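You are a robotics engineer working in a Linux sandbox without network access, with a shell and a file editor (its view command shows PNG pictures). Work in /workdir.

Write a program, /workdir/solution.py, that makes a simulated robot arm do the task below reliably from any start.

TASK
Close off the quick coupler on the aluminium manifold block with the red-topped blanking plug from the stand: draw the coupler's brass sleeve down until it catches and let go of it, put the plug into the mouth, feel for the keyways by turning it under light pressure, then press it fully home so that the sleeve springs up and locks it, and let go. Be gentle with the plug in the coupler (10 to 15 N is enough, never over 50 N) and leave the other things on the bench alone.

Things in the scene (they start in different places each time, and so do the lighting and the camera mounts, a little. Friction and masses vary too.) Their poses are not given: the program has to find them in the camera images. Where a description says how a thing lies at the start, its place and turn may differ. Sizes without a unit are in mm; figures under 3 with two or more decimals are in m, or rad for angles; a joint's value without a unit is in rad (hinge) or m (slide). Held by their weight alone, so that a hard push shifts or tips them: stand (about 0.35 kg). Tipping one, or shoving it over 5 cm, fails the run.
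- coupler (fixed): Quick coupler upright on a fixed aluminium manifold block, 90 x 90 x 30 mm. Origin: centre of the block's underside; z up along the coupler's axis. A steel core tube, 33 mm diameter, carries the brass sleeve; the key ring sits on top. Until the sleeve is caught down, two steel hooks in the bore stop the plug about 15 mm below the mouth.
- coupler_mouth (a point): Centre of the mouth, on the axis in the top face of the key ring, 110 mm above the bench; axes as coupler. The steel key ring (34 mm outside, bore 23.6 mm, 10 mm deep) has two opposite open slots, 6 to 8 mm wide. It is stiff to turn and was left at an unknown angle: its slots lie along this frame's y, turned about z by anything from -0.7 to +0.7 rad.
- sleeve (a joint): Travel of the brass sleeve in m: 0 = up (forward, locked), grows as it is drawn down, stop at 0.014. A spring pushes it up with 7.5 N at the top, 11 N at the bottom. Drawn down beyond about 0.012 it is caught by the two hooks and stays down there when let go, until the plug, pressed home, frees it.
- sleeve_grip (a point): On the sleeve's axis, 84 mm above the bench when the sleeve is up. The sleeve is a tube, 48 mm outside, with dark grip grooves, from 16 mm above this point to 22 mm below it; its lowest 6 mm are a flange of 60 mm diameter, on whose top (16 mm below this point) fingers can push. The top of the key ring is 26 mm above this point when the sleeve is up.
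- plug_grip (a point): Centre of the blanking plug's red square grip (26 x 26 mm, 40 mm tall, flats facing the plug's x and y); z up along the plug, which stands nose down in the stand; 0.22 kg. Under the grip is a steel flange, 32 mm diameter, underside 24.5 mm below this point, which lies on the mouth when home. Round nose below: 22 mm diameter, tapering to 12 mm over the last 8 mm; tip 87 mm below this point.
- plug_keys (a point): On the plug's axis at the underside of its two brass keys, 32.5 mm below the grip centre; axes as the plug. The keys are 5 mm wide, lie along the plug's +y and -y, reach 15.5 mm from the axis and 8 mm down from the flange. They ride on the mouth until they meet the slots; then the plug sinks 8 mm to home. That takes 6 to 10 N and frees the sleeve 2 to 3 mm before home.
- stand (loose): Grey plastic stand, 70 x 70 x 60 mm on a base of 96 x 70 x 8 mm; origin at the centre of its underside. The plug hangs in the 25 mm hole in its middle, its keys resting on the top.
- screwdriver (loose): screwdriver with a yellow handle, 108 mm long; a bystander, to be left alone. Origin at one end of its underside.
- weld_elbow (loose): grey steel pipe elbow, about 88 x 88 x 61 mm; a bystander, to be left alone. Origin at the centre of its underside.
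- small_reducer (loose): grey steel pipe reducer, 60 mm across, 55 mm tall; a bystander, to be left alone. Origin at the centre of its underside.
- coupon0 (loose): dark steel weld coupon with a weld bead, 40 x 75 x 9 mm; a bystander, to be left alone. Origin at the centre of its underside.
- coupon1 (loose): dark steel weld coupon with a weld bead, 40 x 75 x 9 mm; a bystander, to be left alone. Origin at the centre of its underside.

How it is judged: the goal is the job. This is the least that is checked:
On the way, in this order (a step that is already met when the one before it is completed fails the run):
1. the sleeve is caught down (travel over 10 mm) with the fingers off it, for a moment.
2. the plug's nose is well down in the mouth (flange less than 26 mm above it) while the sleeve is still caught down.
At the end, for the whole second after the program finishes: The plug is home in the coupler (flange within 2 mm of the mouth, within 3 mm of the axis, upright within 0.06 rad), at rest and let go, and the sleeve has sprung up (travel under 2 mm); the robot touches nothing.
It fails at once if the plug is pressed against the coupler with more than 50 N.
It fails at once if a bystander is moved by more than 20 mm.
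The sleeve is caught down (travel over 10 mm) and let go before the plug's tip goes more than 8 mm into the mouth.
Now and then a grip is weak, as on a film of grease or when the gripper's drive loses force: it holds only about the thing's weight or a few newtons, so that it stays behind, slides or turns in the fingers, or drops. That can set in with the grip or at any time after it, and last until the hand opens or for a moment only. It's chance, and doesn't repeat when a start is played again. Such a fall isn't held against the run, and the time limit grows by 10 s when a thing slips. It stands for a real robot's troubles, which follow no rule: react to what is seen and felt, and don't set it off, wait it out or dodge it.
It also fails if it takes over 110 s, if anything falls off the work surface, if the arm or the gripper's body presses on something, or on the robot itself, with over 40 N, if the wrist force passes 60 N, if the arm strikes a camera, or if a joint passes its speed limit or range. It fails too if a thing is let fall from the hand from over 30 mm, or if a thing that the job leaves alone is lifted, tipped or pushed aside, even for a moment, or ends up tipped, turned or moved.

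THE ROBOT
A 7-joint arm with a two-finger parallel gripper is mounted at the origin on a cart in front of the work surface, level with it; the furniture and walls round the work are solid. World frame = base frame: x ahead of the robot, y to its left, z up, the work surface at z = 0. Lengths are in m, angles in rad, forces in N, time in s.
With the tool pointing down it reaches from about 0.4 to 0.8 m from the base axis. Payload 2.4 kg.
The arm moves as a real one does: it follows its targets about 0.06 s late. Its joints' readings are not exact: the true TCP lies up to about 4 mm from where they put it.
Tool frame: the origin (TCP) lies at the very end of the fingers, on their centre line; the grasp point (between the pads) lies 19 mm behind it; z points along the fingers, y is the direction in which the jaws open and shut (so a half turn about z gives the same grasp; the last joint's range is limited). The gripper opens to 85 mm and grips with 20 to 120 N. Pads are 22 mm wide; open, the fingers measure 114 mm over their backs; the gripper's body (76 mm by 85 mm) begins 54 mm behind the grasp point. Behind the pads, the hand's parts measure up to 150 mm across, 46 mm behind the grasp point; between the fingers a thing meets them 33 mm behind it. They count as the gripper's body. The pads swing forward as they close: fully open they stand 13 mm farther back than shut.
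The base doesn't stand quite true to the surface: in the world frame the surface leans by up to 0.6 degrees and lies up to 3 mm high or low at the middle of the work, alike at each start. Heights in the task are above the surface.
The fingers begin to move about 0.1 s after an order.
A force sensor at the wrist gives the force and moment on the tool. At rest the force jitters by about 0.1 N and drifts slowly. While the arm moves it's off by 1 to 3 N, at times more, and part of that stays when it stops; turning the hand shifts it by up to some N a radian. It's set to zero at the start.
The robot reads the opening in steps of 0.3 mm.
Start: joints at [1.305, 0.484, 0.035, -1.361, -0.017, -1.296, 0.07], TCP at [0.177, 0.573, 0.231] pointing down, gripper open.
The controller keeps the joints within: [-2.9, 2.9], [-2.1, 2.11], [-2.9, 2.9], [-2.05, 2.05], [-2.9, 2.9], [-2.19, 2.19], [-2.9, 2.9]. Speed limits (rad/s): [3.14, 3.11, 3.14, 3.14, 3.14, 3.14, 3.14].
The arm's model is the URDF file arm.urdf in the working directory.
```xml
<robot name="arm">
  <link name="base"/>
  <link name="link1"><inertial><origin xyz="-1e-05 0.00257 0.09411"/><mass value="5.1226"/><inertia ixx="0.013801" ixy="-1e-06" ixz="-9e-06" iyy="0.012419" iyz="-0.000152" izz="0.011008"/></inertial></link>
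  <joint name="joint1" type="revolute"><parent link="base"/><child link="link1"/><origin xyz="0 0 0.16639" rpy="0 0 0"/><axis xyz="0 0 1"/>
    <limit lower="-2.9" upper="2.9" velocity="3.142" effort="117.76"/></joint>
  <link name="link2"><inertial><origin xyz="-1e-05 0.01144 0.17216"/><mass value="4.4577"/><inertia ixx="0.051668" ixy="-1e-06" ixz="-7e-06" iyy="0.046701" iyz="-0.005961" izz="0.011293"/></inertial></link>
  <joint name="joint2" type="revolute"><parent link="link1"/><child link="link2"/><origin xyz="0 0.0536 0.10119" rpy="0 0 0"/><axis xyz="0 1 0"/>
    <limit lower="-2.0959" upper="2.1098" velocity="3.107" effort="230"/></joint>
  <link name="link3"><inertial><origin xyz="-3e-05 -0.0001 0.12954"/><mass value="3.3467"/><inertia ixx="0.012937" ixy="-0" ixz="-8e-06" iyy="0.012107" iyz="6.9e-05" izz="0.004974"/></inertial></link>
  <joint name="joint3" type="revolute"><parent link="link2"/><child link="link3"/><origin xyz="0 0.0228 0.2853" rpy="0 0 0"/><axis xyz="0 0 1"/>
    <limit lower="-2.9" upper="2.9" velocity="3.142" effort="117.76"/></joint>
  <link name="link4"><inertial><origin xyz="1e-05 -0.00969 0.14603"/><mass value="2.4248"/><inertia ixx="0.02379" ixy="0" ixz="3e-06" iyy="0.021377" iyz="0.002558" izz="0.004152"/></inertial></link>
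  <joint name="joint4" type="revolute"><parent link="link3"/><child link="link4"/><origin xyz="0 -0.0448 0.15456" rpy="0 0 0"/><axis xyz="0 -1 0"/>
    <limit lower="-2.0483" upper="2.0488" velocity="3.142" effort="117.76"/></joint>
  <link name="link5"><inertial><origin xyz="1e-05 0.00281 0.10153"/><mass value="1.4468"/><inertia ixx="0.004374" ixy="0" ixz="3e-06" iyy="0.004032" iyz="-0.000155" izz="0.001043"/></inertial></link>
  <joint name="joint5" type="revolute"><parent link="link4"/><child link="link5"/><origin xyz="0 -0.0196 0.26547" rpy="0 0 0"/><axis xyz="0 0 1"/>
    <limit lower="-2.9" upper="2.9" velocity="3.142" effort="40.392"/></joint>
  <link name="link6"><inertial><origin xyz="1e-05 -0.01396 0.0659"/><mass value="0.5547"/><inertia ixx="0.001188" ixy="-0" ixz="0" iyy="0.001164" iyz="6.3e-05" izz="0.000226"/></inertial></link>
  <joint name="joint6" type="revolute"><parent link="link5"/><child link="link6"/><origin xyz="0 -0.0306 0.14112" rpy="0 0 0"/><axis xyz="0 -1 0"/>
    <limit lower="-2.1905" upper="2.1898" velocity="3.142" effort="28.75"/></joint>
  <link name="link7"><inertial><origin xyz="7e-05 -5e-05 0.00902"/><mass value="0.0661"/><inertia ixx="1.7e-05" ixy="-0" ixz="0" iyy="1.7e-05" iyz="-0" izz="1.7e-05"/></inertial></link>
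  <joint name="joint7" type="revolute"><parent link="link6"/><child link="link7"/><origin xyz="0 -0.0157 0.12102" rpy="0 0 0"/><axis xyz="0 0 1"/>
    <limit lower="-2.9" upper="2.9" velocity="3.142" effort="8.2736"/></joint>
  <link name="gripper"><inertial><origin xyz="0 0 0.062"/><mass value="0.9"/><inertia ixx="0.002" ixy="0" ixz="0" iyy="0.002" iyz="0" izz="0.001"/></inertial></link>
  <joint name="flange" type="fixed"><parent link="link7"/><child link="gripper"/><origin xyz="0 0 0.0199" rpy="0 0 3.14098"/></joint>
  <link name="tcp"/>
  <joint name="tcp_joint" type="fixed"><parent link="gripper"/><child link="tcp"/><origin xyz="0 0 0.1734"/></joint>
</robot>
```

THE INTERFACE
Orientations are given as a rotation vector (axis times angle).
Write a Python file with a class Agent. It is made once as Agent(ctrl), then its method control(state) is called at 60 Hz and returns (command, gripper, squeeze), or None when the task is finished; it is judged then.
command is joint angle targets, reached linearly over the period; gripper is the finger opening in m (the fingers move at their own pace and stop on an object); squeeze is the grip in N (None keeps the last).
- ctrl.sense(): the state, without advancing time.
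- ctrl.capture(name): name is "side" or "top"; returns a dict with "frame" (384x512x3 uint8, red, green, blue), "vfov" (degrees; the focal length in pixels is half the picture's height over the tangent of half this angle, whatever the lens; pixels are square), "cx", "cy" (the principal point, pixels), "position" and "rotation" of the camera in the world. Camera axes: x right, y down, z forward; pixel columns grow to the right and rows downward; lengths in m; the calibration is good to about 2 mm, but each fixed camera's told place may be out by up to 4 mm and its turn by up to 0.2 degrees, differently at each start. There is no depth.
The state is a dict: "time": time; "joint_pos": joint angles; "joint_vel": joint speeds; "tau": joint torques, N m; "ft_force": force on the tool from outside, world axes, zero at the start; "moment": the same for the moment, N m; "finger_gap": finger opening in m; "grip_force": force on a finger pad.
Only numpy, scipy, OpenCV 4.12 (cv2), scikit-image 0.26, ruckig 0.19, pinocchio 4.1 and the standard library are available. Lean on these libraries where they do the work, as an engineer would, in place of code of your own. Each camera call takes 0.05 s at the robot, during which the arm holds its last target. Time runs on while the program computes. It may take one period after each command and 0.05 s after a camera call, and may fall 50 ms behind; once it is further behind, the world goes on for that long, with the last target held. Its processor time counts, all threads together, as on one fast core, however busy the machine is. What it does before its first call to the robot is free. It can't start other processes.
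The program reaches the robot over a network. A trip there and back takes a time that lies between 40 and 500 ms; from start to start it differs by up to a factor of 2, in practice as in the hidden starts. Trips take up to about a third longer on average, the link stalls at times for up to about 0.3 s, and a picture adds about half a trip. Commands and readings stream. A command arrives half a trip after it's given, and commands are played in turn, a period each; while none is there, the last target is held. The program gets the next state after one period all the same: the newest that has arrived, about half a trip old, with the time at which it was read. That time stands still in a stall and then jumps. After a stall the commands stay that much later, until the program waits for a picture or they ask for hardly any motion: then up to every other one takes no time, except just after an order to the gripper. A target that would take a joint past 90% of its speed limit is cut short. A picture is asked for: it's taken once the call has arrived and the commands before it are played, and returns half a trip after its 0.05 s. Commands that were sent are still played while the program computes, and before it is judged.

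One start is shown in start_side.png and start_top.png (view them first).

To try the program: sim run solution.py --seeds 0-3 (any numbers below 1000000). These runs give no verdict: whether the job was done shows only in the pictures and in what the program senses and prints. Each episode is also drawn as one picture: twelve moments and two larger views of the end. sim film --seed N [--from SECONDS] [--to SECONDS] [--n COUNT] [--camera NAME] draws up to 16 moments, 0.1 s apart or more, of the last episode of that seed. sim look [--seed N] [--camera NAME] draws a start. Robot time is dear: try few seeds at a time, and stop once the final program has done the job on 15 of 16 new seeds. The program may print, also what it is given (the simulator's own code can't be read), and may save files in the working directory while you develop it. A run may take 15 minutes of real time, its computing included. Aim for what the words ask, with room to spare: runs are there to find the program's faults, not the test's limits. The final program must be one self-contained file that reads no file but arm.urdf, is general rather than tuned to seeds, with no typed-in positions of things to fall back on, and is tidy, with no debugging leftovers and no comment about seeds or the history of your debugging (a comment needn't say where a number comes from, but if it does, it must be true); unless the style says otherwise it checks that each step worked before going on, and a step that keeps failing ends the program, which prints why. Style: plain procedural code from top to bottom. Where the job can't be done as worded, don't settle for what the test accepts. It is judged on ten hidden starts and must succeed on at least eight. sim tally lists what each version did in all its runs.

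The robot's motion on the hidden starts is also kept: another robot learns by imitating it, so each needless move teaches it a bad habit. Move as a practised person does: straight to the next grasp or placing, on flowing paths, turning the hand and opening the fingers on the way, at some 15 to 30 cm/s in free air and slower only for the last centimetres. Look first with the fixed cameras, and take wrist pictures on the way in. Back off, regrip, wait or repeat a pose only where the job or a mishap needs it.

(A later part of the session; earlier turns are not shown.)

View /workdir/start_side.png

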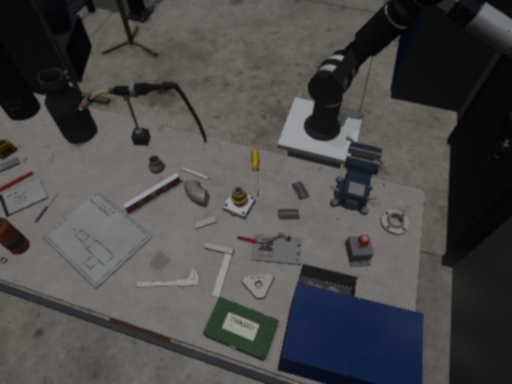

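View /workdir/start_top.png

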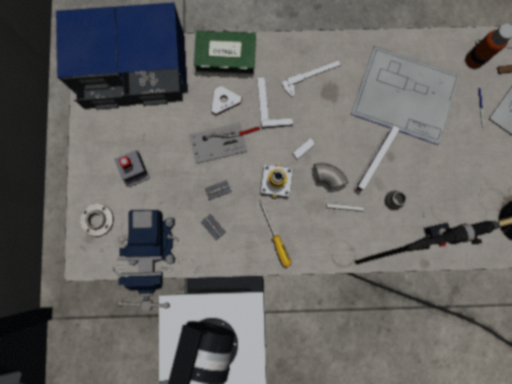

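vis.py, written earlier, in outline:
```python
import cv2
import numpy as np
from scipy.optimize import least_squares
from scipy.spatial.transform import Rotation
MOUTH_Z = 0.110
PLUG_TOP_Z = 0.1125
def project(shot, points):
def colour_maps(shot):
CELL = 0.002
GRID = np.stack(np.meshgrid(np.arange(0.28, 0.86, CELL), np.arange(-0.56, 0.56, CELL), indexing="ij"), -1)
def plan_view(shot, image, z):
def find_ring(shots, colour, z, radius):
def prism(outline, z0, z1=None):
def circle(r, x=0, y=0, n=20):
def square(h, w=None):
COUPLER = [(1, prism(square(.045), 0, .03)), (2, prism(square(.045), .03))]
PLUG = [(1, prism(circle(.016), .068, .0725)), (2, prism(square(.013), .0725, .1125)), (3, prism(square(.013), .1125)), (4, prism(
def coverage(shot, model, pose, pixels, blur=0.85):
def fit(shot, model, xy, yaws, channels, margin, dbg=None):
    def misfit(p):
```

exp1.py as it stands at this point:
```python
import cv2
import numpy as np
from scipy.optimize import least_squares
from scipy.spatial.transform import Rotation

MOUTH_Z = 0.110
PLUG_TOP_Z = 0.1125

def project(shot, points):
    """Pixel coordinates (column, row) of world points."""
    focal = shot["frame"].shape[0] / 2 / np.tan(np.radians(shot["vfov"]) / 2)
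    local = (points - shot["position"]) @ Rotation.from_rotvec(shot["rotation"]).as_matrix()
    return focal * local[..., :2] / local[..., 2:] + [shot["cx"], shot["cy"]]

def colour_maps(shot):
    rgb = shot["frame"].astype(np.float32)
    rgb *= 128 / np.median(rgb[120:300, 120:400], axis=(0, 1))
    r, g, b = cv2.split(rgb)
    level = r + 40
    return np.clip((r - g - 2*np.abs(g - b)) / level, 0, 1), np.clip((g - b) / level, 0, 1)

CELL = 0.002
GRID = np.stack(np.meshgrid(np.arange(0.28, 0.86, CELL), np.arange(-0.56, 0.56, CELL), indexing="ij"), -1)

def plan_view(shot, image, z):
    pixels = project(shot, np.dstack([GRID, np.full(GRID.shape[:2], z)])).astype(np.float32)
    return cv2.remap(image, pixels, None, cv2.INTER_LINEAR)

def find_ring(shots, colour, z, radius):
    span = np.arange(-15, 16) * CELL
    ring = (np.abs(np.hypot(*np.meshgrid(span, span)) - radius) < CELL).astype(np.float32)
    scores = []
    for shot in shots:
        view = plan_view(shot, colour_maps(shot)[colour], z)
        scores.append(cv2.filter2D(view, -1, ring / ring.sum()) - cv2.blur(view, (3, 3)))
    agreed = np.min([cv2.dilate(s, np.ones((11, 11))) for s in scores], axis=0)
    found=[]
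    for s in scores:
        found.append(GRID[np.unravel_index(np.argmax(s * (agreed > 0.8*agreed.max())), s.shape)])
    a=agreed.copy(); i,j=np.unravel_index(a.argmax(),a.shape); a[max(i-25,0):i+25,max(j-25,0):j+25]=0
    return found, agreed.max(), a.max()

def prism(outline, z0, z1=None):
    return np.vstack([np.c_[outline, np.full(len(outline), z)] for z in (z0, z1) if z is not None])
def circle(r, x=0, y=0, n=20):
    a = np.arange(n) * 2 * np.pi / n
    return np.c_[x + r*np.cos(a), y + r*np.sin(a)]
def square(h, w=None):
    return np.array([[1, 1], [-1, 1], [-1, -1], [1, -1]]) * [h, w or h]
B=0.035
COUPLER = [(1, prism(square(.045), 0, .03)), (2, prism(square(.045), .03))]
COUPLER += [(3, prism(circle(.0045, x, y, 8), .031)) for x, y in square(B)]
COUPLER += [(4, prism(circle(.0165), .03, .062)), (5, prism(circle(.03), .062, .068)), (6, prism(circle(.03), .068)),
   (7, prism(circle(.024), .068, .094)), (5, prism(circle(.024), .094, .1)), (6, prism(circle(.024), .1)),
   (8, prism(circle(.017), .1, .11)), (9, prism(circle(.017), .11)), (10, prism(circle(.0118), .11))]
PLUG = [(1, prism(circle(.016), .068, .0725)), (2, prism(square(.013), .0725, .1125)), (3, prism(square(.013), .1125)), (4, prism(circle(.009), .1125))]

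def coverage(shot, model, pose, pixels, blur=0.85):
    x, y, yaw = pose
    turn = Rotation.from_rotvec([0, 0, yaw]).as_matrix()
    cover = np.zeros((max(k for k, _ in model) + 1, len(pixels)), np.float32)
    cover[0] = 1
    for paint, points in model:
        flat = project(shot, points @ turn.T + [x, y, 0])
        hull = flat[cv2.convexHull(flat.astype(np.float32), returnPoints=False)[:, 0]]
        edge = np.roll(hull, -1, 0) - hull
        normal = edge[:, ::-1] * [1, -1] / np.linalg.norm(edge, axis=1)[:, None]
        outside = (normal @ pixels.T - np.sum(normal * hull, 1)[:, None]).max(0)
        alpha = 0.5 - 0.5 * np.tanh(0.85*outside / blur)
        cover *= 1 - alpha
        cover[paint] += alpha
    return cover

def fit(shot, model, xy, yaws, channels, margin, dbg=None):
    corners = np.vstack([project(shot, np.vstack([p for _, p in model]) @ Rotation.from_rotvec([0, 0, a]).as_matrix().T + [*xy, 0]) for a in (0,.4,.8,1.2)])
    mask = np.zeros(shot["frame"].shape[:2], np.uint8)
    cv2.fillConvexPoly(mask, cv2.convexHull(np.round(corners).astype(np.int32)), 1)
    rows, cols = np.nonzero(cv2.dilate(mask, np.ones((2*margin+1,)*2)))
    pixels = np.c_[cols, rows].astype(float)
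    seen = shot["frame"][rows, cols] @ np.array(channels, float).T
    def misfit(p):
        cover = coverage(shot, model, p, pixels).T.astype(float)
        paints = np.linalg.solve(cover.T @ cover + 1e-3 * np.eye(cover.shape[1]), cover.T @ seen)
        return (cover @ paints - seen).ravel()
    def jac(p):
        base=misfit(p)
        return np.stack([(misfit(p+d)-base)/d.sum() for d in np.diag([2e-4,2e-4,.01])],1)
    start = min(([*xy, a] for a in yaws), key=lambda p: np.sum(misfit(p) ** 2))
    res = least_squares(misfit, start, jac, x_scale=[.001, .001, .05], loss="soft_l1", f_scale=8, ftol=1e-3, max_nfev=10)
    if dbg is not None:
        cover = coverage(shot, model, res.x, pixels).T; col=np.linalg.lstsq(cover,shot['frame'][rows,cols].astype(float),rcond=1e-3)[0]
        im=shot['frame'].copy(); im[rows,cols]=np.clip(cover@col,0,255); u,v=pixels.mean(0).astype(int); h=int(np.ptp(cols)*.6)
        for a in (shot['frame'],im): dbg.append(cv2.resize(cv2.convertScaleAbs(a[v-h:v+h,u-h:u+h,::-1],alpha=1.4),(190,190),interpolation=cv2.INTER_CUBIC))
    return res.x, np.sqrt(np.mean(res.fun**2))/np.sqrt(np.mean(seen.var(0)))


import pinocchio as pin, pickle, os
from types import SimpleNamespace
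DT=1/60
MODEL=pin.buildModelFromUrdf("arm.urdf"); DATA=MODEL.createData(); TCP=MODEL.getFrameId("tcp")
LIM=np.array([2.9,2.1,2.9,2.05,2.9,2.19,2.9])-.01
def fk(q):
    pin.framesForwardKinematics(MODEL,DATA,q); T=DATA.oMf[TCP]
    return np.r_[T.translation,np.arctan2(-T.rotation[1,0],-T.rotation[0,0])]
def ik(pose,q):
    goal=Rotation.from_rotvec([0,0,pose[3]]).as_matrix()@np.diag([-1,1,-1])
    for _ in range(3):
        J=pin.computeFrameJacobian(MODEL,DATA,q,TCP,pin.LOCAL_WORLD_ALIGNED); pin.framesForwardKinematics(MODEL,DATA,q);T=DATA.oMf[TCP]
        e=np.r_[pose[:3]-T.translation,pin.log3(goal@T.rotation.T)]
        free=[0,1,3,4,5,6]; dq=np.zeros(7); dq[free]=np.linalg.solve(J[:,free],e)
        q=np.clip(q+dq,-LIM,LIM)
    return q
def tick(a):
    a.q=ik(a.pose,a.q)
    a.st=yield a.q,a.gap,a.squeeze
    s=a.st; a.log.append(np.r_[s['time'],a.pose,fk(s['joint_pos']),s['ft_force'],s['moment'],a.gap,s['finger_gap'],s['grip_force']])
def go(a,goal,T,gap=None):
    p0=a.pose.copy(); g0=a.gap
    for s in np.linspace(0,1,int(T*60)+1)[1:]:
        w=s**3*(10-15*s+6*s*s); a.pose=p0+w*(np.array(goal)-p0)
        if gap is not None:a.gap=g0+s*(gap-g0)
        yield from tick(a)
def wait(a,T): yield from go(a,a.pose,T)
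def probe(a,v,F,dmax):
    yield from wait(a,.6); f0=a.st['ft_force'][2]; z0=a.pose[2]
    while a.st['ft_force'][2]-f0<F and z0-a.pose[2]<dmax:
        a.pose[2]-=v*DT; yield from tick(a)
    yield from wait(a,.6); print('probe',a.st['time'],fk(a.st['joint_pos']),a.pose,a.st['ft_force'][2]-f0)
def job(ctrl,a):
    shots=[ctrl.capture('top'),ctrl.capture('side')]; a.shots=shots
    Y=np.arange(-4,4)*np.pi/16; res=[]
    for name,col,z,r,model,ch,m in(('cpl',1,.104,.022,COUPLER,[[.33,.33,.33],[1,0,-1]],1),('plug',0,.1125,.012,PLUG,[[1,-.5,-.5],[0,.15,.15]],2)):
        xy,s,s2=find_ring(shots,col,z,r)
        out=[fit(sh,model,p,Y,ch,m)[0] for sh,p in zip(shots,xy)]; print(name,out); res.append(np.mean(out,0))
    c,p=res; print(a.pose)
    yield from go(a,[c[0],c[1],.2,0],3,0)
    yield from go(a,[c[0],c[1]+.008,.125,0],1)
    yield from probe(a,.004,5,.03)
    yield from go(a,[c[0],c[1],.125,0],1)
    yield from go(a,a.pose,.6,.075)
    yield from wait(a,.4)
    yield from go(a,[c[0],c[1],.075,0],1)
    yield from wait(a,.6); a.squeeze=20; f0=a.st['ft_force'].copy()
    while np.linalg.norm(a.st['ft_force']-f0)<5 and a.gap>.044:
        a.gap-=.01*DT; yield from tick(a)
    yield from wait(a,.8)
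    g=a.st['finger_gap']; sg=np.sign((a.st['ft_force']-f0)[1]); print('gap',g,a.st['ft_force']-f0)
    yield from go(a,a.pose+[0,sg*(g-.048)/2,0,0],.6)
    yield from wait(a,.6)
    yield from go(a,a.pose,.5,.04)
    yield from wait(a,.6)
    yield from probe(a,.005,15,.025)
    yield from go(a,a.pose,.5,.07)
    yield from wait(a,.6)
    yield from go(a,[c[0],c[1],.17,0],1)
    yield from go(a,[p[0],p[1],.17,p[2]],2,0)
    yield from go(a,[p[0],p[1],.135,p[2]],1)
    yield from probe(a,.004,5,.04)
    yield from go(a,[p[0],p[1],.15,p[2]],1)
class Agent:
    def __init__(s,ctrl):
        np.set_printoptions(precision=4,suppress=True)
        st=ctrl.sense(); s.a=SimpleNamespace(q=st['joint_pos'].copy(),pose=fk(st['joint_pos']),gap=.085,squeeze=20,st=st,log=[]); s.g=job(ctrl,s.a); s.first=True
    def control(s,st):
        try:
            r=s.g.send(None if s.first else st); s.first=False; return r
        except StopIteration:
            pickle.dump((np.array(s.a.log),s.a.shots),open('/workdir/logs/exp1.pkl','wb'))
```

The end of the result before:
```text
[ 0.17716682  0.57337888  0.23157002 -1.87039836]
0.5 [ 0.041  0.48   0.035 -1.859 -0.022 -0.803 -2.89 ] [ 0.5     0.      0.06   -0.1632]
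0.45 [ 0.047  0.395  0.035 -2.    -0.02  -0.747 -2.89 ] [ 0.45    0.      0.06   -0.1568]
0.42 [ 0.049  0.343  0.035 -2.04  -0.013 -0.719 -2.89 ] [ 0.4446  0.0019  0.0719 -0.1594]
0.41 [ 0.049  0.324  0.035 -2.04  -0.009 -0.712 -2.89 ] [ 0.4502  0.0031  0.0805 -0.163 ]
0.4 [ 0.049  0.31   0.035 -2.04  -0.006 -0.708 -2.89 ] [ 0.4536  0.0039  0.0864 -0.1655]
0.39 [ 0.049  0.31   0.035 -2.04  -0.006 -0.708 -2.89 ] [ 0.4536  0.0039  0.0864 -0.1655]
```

```bash
cd /workdir; sed -i 's/np.arctan2(-T.rotation\[1,0\],-T.rotation\[0,0\])/np.arctan2(T.rotation[1,0],T.rotation[0,0])/; s/np.diag(\[-1,1,-1\])/np.diag([1,-1,-1])/' exp1.py; python3 -c "
from exp1 import *
import exp1
LIM[3]=3
for r,z in((.42,.075),(.40,.06)):
 q=np.array([1.305, 0.484, 0.035, -1.361, -0.017, -1.296, 0.07])
 for i in range(60):q=ik(fk(q)+np.clip(np.array([r,0,z,0])-fk(q),[-.05]*3+[-.2],[.05]*3+[.2]),q)
 q0=q.copy()
 for s in(1,-1):
  q=q0.copy()
  for k in range(13):
   q[2]=s*k*.1;q=ik(np.array([r,0,z,0]),q);q=ik(np.array([r,0,z,0]),q)
   if k%2==0:print(r,q.round(3))
"
```

```text
0.42 [ 0.082  0.322  0.    -2.062 -0.    -0.757  0.082]
0.42 [-0.09   0.288  0.2   -2.107 -0.083 -0.754  0.162]
0.42 [-0.262  0.264  0.4   -2.149 -0.149 -0.754  0.235]
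0.42 [-0.432  0.248  0.6   -2.189 -0.203 -0.756  0.303]
0.42 [-0.598  0.242  0.8   -2.226 -0.251 -0.761  0.371]
0.42 [-0.76   0.246  1.    -2.259 -0.298 -0.771  0.444]
0.42 [-0.914  0.265  1.2   -2.288 -0.352 -0.787  0.528]
0.42 [ 0.082  0.322  0.    -2.062 -0.    -0.757  0.082]
0.42 [ 0.251  0.369 -0.2   -2.017  0.104 -0.766 -0.01 ]
0.42 [ 0.413  0.432 -0.4   -1.971  0.233 -0.783 -0.12 ]
0.42 [ 0.562  0.517 -0.6   -1.927  0.393 -0.816 -0.251]
0.42 [ 0.689  0.631 -0.8   -1.886  0.584 -0.875 -0.405]
0.42 [ 0.785  0.782 -1.    -1.85   0.8   -0.974 -0.573]
0.42 [ 0.842  0.974 -1.2   -1.824  1.024 -1.125 -0.739]
0.4 [ 0.086  0.317  0.    -2.126 -0.    -0.699  0.086]
0.4 [-0.088  0.282  0.2   -2.171 -0.086 -0.695  0.171]
0.4 [-0.261  0.258  0.4   -2.214 -0.156 -0.695  0.247]
0.4 [-0.432  0.242  0.6   -2.254 -0.212 -0.698  0.319]
0.4 [-0.598  0.235  0.8   -2.291 -0.261 -0.702  0.39 ]
0.4 [-0.76   0.238  1.    -2.324 -0.308 -0.711  0.465]
0.4 [-0.915  0.255  1.2   -2.353 -0.362 -0.727  0.55 ]
0.4 [ 0.086  0.317  0.    -2.126 -0.    -0.699  0.086]
0.4 [ 0.258  0.363 -0.2   -2.08   0.109 -0.708 -0.012]
0.4 [ 0.422  0.427 -0.4   -2.034  0.245 -0.726 -0.129]
0.4 [ 0.574  0.513 -0.6   -1.989  0.413 -0.761 -0.27 ]
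0.4 [ 0.705  0.63  -0.8   -1.947  0.613 -0.825 -0.434]
0.4 [ 0.804  0.786 -1.    -1.911  0.836 -0.932 -0.611]
0.4 [ 0.863  0.986 -1.2   -1.885  1.064 -1.095 -0.783]
```

```bash
cd /workdir; sim run exp1.py --seeds 3; cat > pl.py <<'E'
import pickle,sys,numpy as np,cv2
def plot(L,t0,t1,out):
    L=L[(L[:,0]>=t0)&(L[:,0]<=t1)]; t=L[:,0]
    panels=[('z cmd/meas mm',L[:,[3,7]]*1e3),('cmd-meas xyz mm',np.clip((L[:,1:4]-L[:,5:8])*1e3,-4,4)),('F',L[:,9:12]),('M',L[:,12:15]),('Mz',L[:,14:15]),('gap cmd/meas, grip',np.c_[L[:,15:17]*1e3,L[:,17]]),('yaw',L[:,[4,8]]),('xy-last mm',np.clip((L[:,5:7]-L[-1,5:7])*1e3,-12,12))]
    W,H=1500,180; im=np.full((H*len(panels),W,3),255,np.uint8)
    for i,(n,Y) in enumerate(panels):
        lo,hi=Y.min(),Y.max()+1e-9; X=(70+(t-t[0])/(t[-1]-t[0])*(W-80))
        for s in range(int(t[0])+1,int(t[-1])+1):
            x=int(70+(s-t[0])/(t[-1]-t[0])*(W-80)); cv2.line(im,(x,i*H),(x,i*H+H),(225,)*3); cv2.putText(im,str(s),(x,i*H+H-2),0,.35,(0,0,0))
        for v in np.linspace(lo,hi,5):
            y=int(i*H+H-15-(v-lo)/(hi-lo)*(H-30)); cv2.line(im,(70,y),(W,y),(225,)*3); cv2.putText(im,f'{v:.3f}',(0,y),0,.4,(0,0,0))
        for k in range(Y.shape[1]):
            cv2.polylines(im,[np.c_[X,i*H+H-15-(Y[:,k]-lo)/(hi-lo)*(H-30)].astype(np.int32)],False,[(0,0,220),(0,150,0),(220,0,0)][k],1,cv2.LINE_AA)
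        cv2.putText(im,n,(80,i*H+12),0,.5,(0,0,0))
    cv2.imwrite(out,im)
if __name__=='__main__':
    L=pickle.load(open(sys.argv[1],'rb'))[0]; plot(L,float(sys.argv[2]),float(sys.argv[3]),sys.argv[4] if len(sys.argv)>4 else 'look/p.png')
E
python3 pl.py logs/exp1.pkl 0 99; ls pics
```

View /workdir/look/p.png

```text
seed 3: ran (40.18 s, 0.17 s of it while the program computed)
  peaks (forces smoothed over 0.04 s; joint_speed as a share of its limit): {'wrist_N': 29.95, 'joint_speed': 0.22}
  printed:
    cpl [array([0.5626, 0.2181, 0.0502]), array([0.5692, 0.2214, 0.0452])]
    plug [array([ 0.3956, -0.1421, -0.3283]), array([ 0.3979, -0.1387, -0.1668])]
    [0.177  0.5729 0.2309 1.2711]
    probe 11.15 [0.566  0.2279 0.1053 0.0002] [0.5659 0.2277 0.1039 0.    ] 10.905298736100725
    gap 0.05501299999999999 [-1.7877  7.5344  5.0756]
    probe 24.7167 [0.5662 0.2244 0.0613 0.0005] [0.5659 0.2232 0.0567 0.    ] 21.771426177612618
    probe 37.7 [ 0.3976 -0.141   0.1093 -0.2474] [ 0.3968 -0.1404  0.1083 -0.2475] 11.5601078295538
seed 3 drawn, picture: /workdir/pics/film_5_3.png
1 run
film_5_3.png
look_1.png
look_10.png
look_11.png
look_12.png
look_13.png
look_14.png
look_15.png
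look_16.png
look_2.png
look_3.png
look_5.png
look_6.png
look_7.png
look_8.png
look_9.png
```

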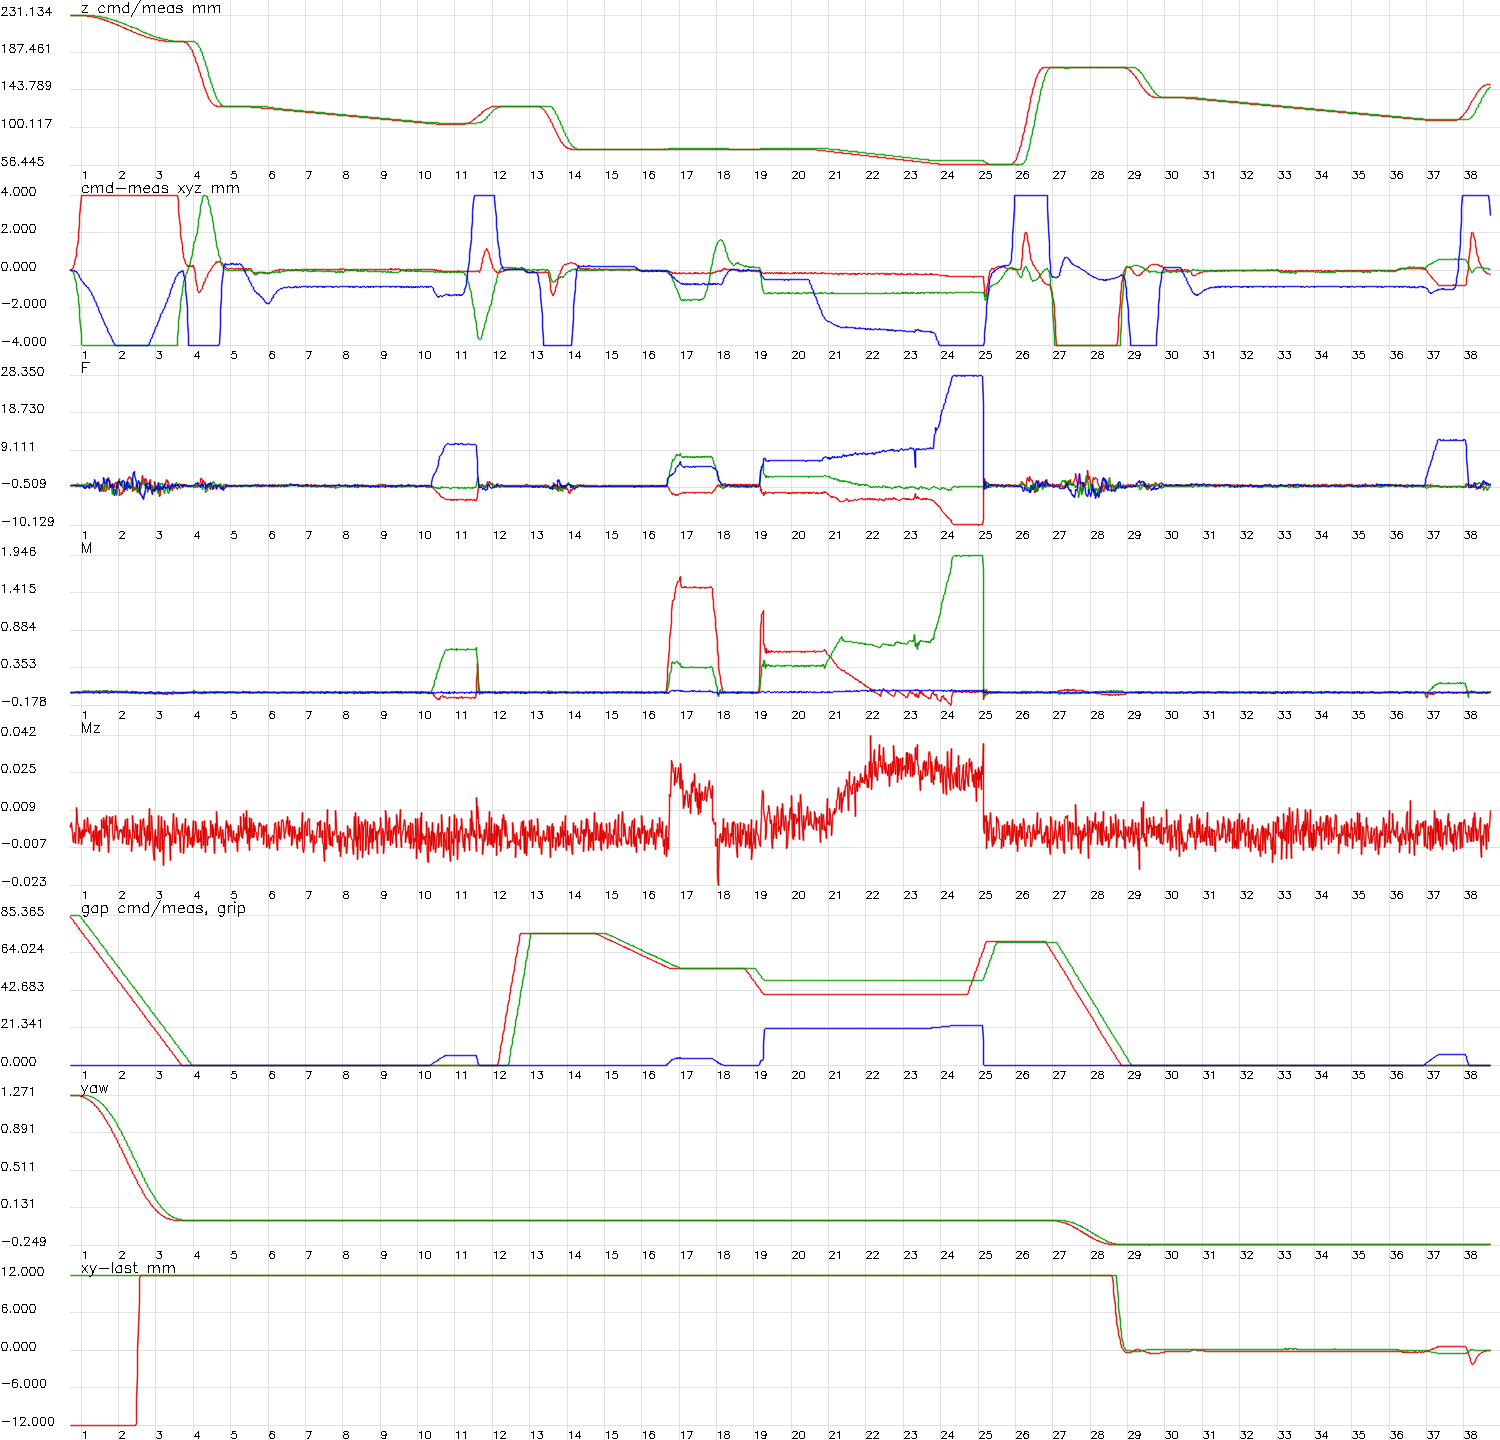

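```bash
cd /workdir; python3 - <<'E'
s=open('exp1.py').read()
a=s.index("    yield from go(a,[c[0],c[1],.2,0],3,0)"); b=s.index("class Agent")
s=s[:a]+'''    yield from go(a,[c[0],c[1],.16,0],2.5,.07)
    yield from go(a,[c[0],c[1],.08,0],1); a.squeeze=20
    W=lambda n=15: np.mean(np.array(a.log[-n:])[:,9:15],0)
    ests=[]
    for yaw,dx,sd in((0,0,1),(0,0,-1),(.13,0,1),(.26,0,1),(.39,0,-1),(0,.004,1),(0,-.004,1)):
        X=np.array([np.cos(yaw),np.sin(yaw)]);Yv=np.array([-X[1],X[0]])
        ctr=ests[0] if ests else c[:2]
        yield from go(a,[*(ctr+dx*X+sd*.003*Yv),.08,yaw],.5,.06 if ests else .07)
        yield from wait(a,.6); w0=W()
        while np.linalg.norm((W(2)-w0)[:2])<1.5 and a.gap>.044:
            a.gap-=.02*DT; yield from tick(a)
        yield from wait(a,.6)
        w=W()-w0; g=a.st['finger_gap']; fx,fy=w[:2]@X,w[:2]@Yv; sg=np.sign(fy)
        x=(w[5]+sg*g/2*fx)/fy; e=fk(a.st['joint_pos'])[:2]+x*X+sg*(g-.048)/2*Yv; ests.append(e)
        print(yaw,dx,sd,g,w,'x',x,'centre',e*1e3)
        yield from go(a,a.pose,.2,.064)
    C=np.mean(ests,0)
    yield from go(a,[*C,.08,0],.6)
    yield from go(a,a.pose,.5,.04); yield from wait(a,.4); print('gap',a.st['finger_gap'])
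    while a.st['ft_force'][2]<15 and a.pose[2]>.05:
        a.pose[2]=max(a.pose[2]-.02*DT,fk(a.st['joint_pos'])[2]-.004); yield from tick(a)
    zb=fk(a.st['joint_pos'])[2]
    yield from go(a,[*C,zb+.003,0],.6); yield from wait(a,.5)
    yield from go(a,a.pose,.3,.065); yield from wait(a,.3)
    yield from go(a,[*C,.16,0],.8)
    p=np.r_[p[:2]+C-c[:2],p[2]]
    yield from go(a,[p[0],p[1],.16,p[2]],2,.05)
    yield from go(a,[p[0],p[1],.081,p[2]],1); yield from wait(a,.7); w0=W(); a.squeeze=40
    yield from go(a,a.pose,.6,.02); yield from wait(a,.6)
    yield from go(a,[p[0],p[1],.21,p[2]],1.3); yield from wait(a,.9); print('weight',W(30)-w0,a.st['finger_gap'])
    y0=c[2]-.8
    yield from go(a,[*C,.21,y0],2)
    yield from go(a,[*C,.192,y0],.5); yield from wait(a,.7); w0=W()
    def press(lead,turn=0):
        f=fk(a.st['joint_pos']); w=W(3)-w0
        a.pose[:2]+=.0003*w[:2]*DT; a.pose[2]=max(a.pose[2]-.012*DT,f[2]-lead); a.pose[3]+=turn*DT
        yield from tick(a)
    while (W(3)-w0)[2]<7 and a.pose[2]>.11: yield from press(.0022 if a.pose[2]>.14 else .0015)
    for _ in range(50): yield from press(.0015)
    z0=fk(a.st['joint_pos'])[2]; print('ride',z0,a.st['time'])
    while fk(a.st['joint_pos'])[2]>z0-.0006 and a.pose[3]<y0+3 and abs((W(3)-w0)[5])<.3: yield from press(.0015,.25)
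    print('drop',a.st['time'],a.pose[3]-c[2])
    for _ in range(40): yield from press(.0015)
    for _ in range(200): yield from press(.002)
    print('home',fk(a.st['joint_pos']),C)
    a.shots+=[ctrl.capture('top'),ctrl.capture('side')]
    zb=fk(a.st['joint_pos'])[2]
    yield from go(a,a.pose+[0,0,.0035,0],1); yield from wait(a,.5)
    yield from go(a,a.pose,.3,.05); yield from wait(a,.3)
    yield from go(a,a.pose+[0,0,.08,0],.8); yield from wait(a,.3)
    a.shots+=[ctrl.capture('top'),ctrl.capture('side')]
'''+s[b:].replace('exp1.pkl','exp2.pkl')
open('exp2.py','w').write(s)
E
sim run exp2.py --seeds 1; python3 pl.py logs/exp2.pkl 0 99
```

View /workdir/look/p.png

```text
seed 1: ran (60.24 s, 0.18 s of it while the program computed)
  peaks (forces smoothed over 0.04 s; joint_speed as a share of its limit): {'wrist_N': 21.86, 'joint_speed': 0.44}
  printed:
    cpl [array([0.5837, 0.1992, 0.2719]), array([0.5915, 0.1949, 0.2554])]
    plug [array([ 0.4435, -0.1896, -0.2771]), array([ 0.4458, -0.1954, -0.0597])]
    [0.177  0.5729 0.2309 1.2711]
    0 0 1 0.047153999999999995 [-1.095  -6.6994  7.0769 -1.4252  0.2077 -0.0674] x 0.006208100847476755 centre [593.854  198.1002]
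    0 0 -1 0.046882999999999994 [ 1.3738  5.7886  4.2142  1.2012 -0.2169 -0.1079] x -0.01307924916603372 centre [580.8019 196.8407]
    0.13 0 1 0.048237999999999996 [-1.3547 -5.3252  6.5825 -1.1253  0.2609 -0.0273] x -0.00425332759716226 centre [589.7259 197.9539]
    0.26 0 1 0.047966999999999996 [-0.3845 -7.4311  4.561  -1.5099  0.0673 -0.0068] x -0.00677113865530048 centre [586.993  198.1537]
    0.39 0 -1 0.05474199999999999 [-4.5422  6.6906  7.3959  1.4176  0.9263  0.0047] x -0.0051435681491610085 centre [588.1274 198.742 ]
    0 0.004 1 0.04878 [-1.19   -5.9583  5.0905 -1.1751  0.2496  0.0012] x -0.00506805092962896 centre [592.8596 198.0125]
    0 -0.004 1 0.049322 [-1.9766 -8.706   7.4389 -1.8032  0.3562 -0.0655] x 0.0019257151634944998 centre [591.8423 198.2643]
    gap 0.046611999999999994
    weight [ 0.0264 -0.1598 -2.1582 -0.0052 -0.0048  0.002 ] 0.026015999999999997
    ride 0.12903167043495972 45.875
    drop 50.6917 0.4041666666666649
    home [0.5856 0.198  0.1211 0.6679] [0.5892 0.198 ]
seed 1 drawn, picture: /workdir/pics/film_6_1.png
1 run
```

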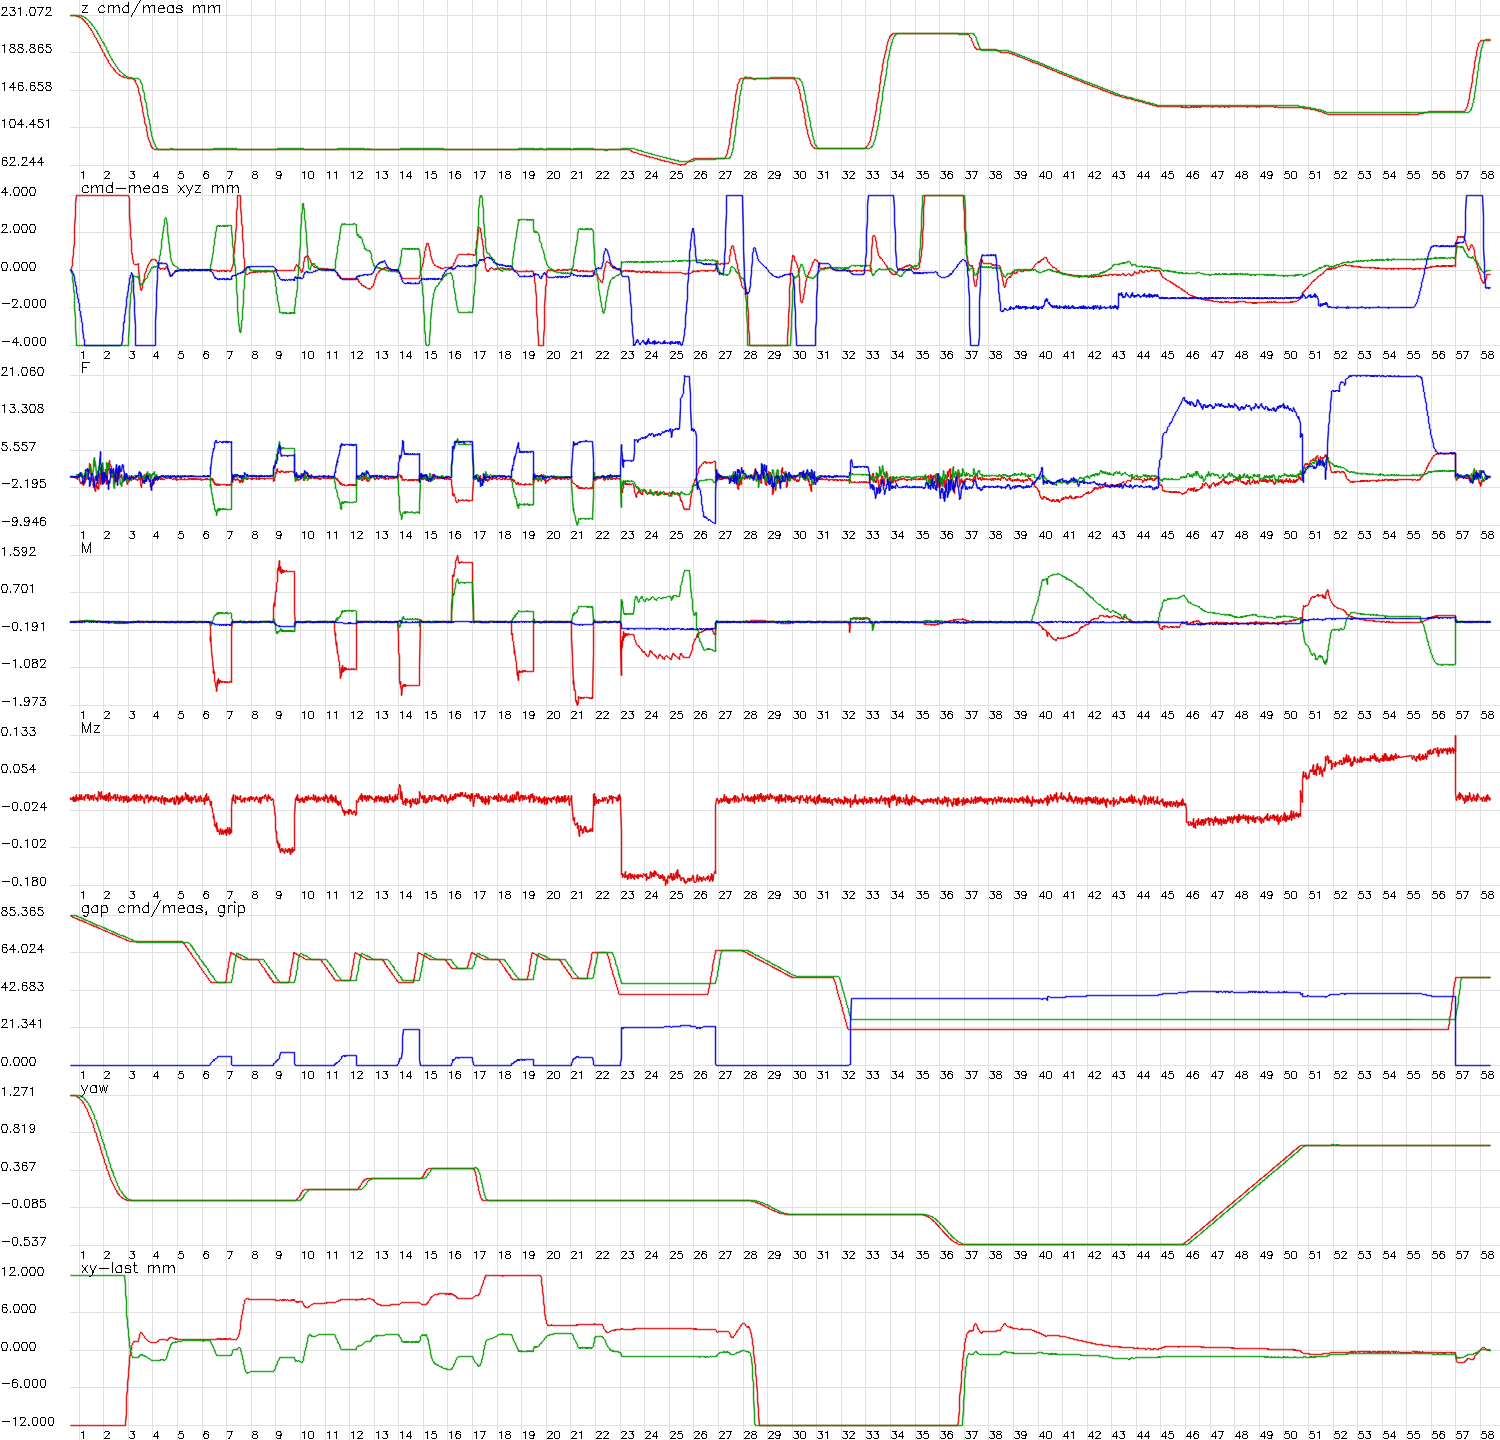

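View /workdir/pics/film_6_1.png

```bash
cd /workdir; python3 pl.py logs/exp2.pkl 49 58; python3 -c "
from vis import *
import pickle
L,sh=pickle.load(open('logs/exp2.pkl','rb'));o=[]
for s in sh:
    u,v=project(s,np.array([.587,.198,.1])).astype(int); o.append(cv2.resize(cv2.convertScaleAbs(s['frame'][v-45:v+35,u-40:u+40,::-1],alpha=1.5),None,fx=6,fy=6,interpolation=cv2.INTER_CUBIC))
cv2.imwrite('look/z.png',np.vstack([np.hstack(o[0::2]),np.hstack(o[1::2])]))"
```

View /workdir/look/p.png

View /workdir/look/z.png

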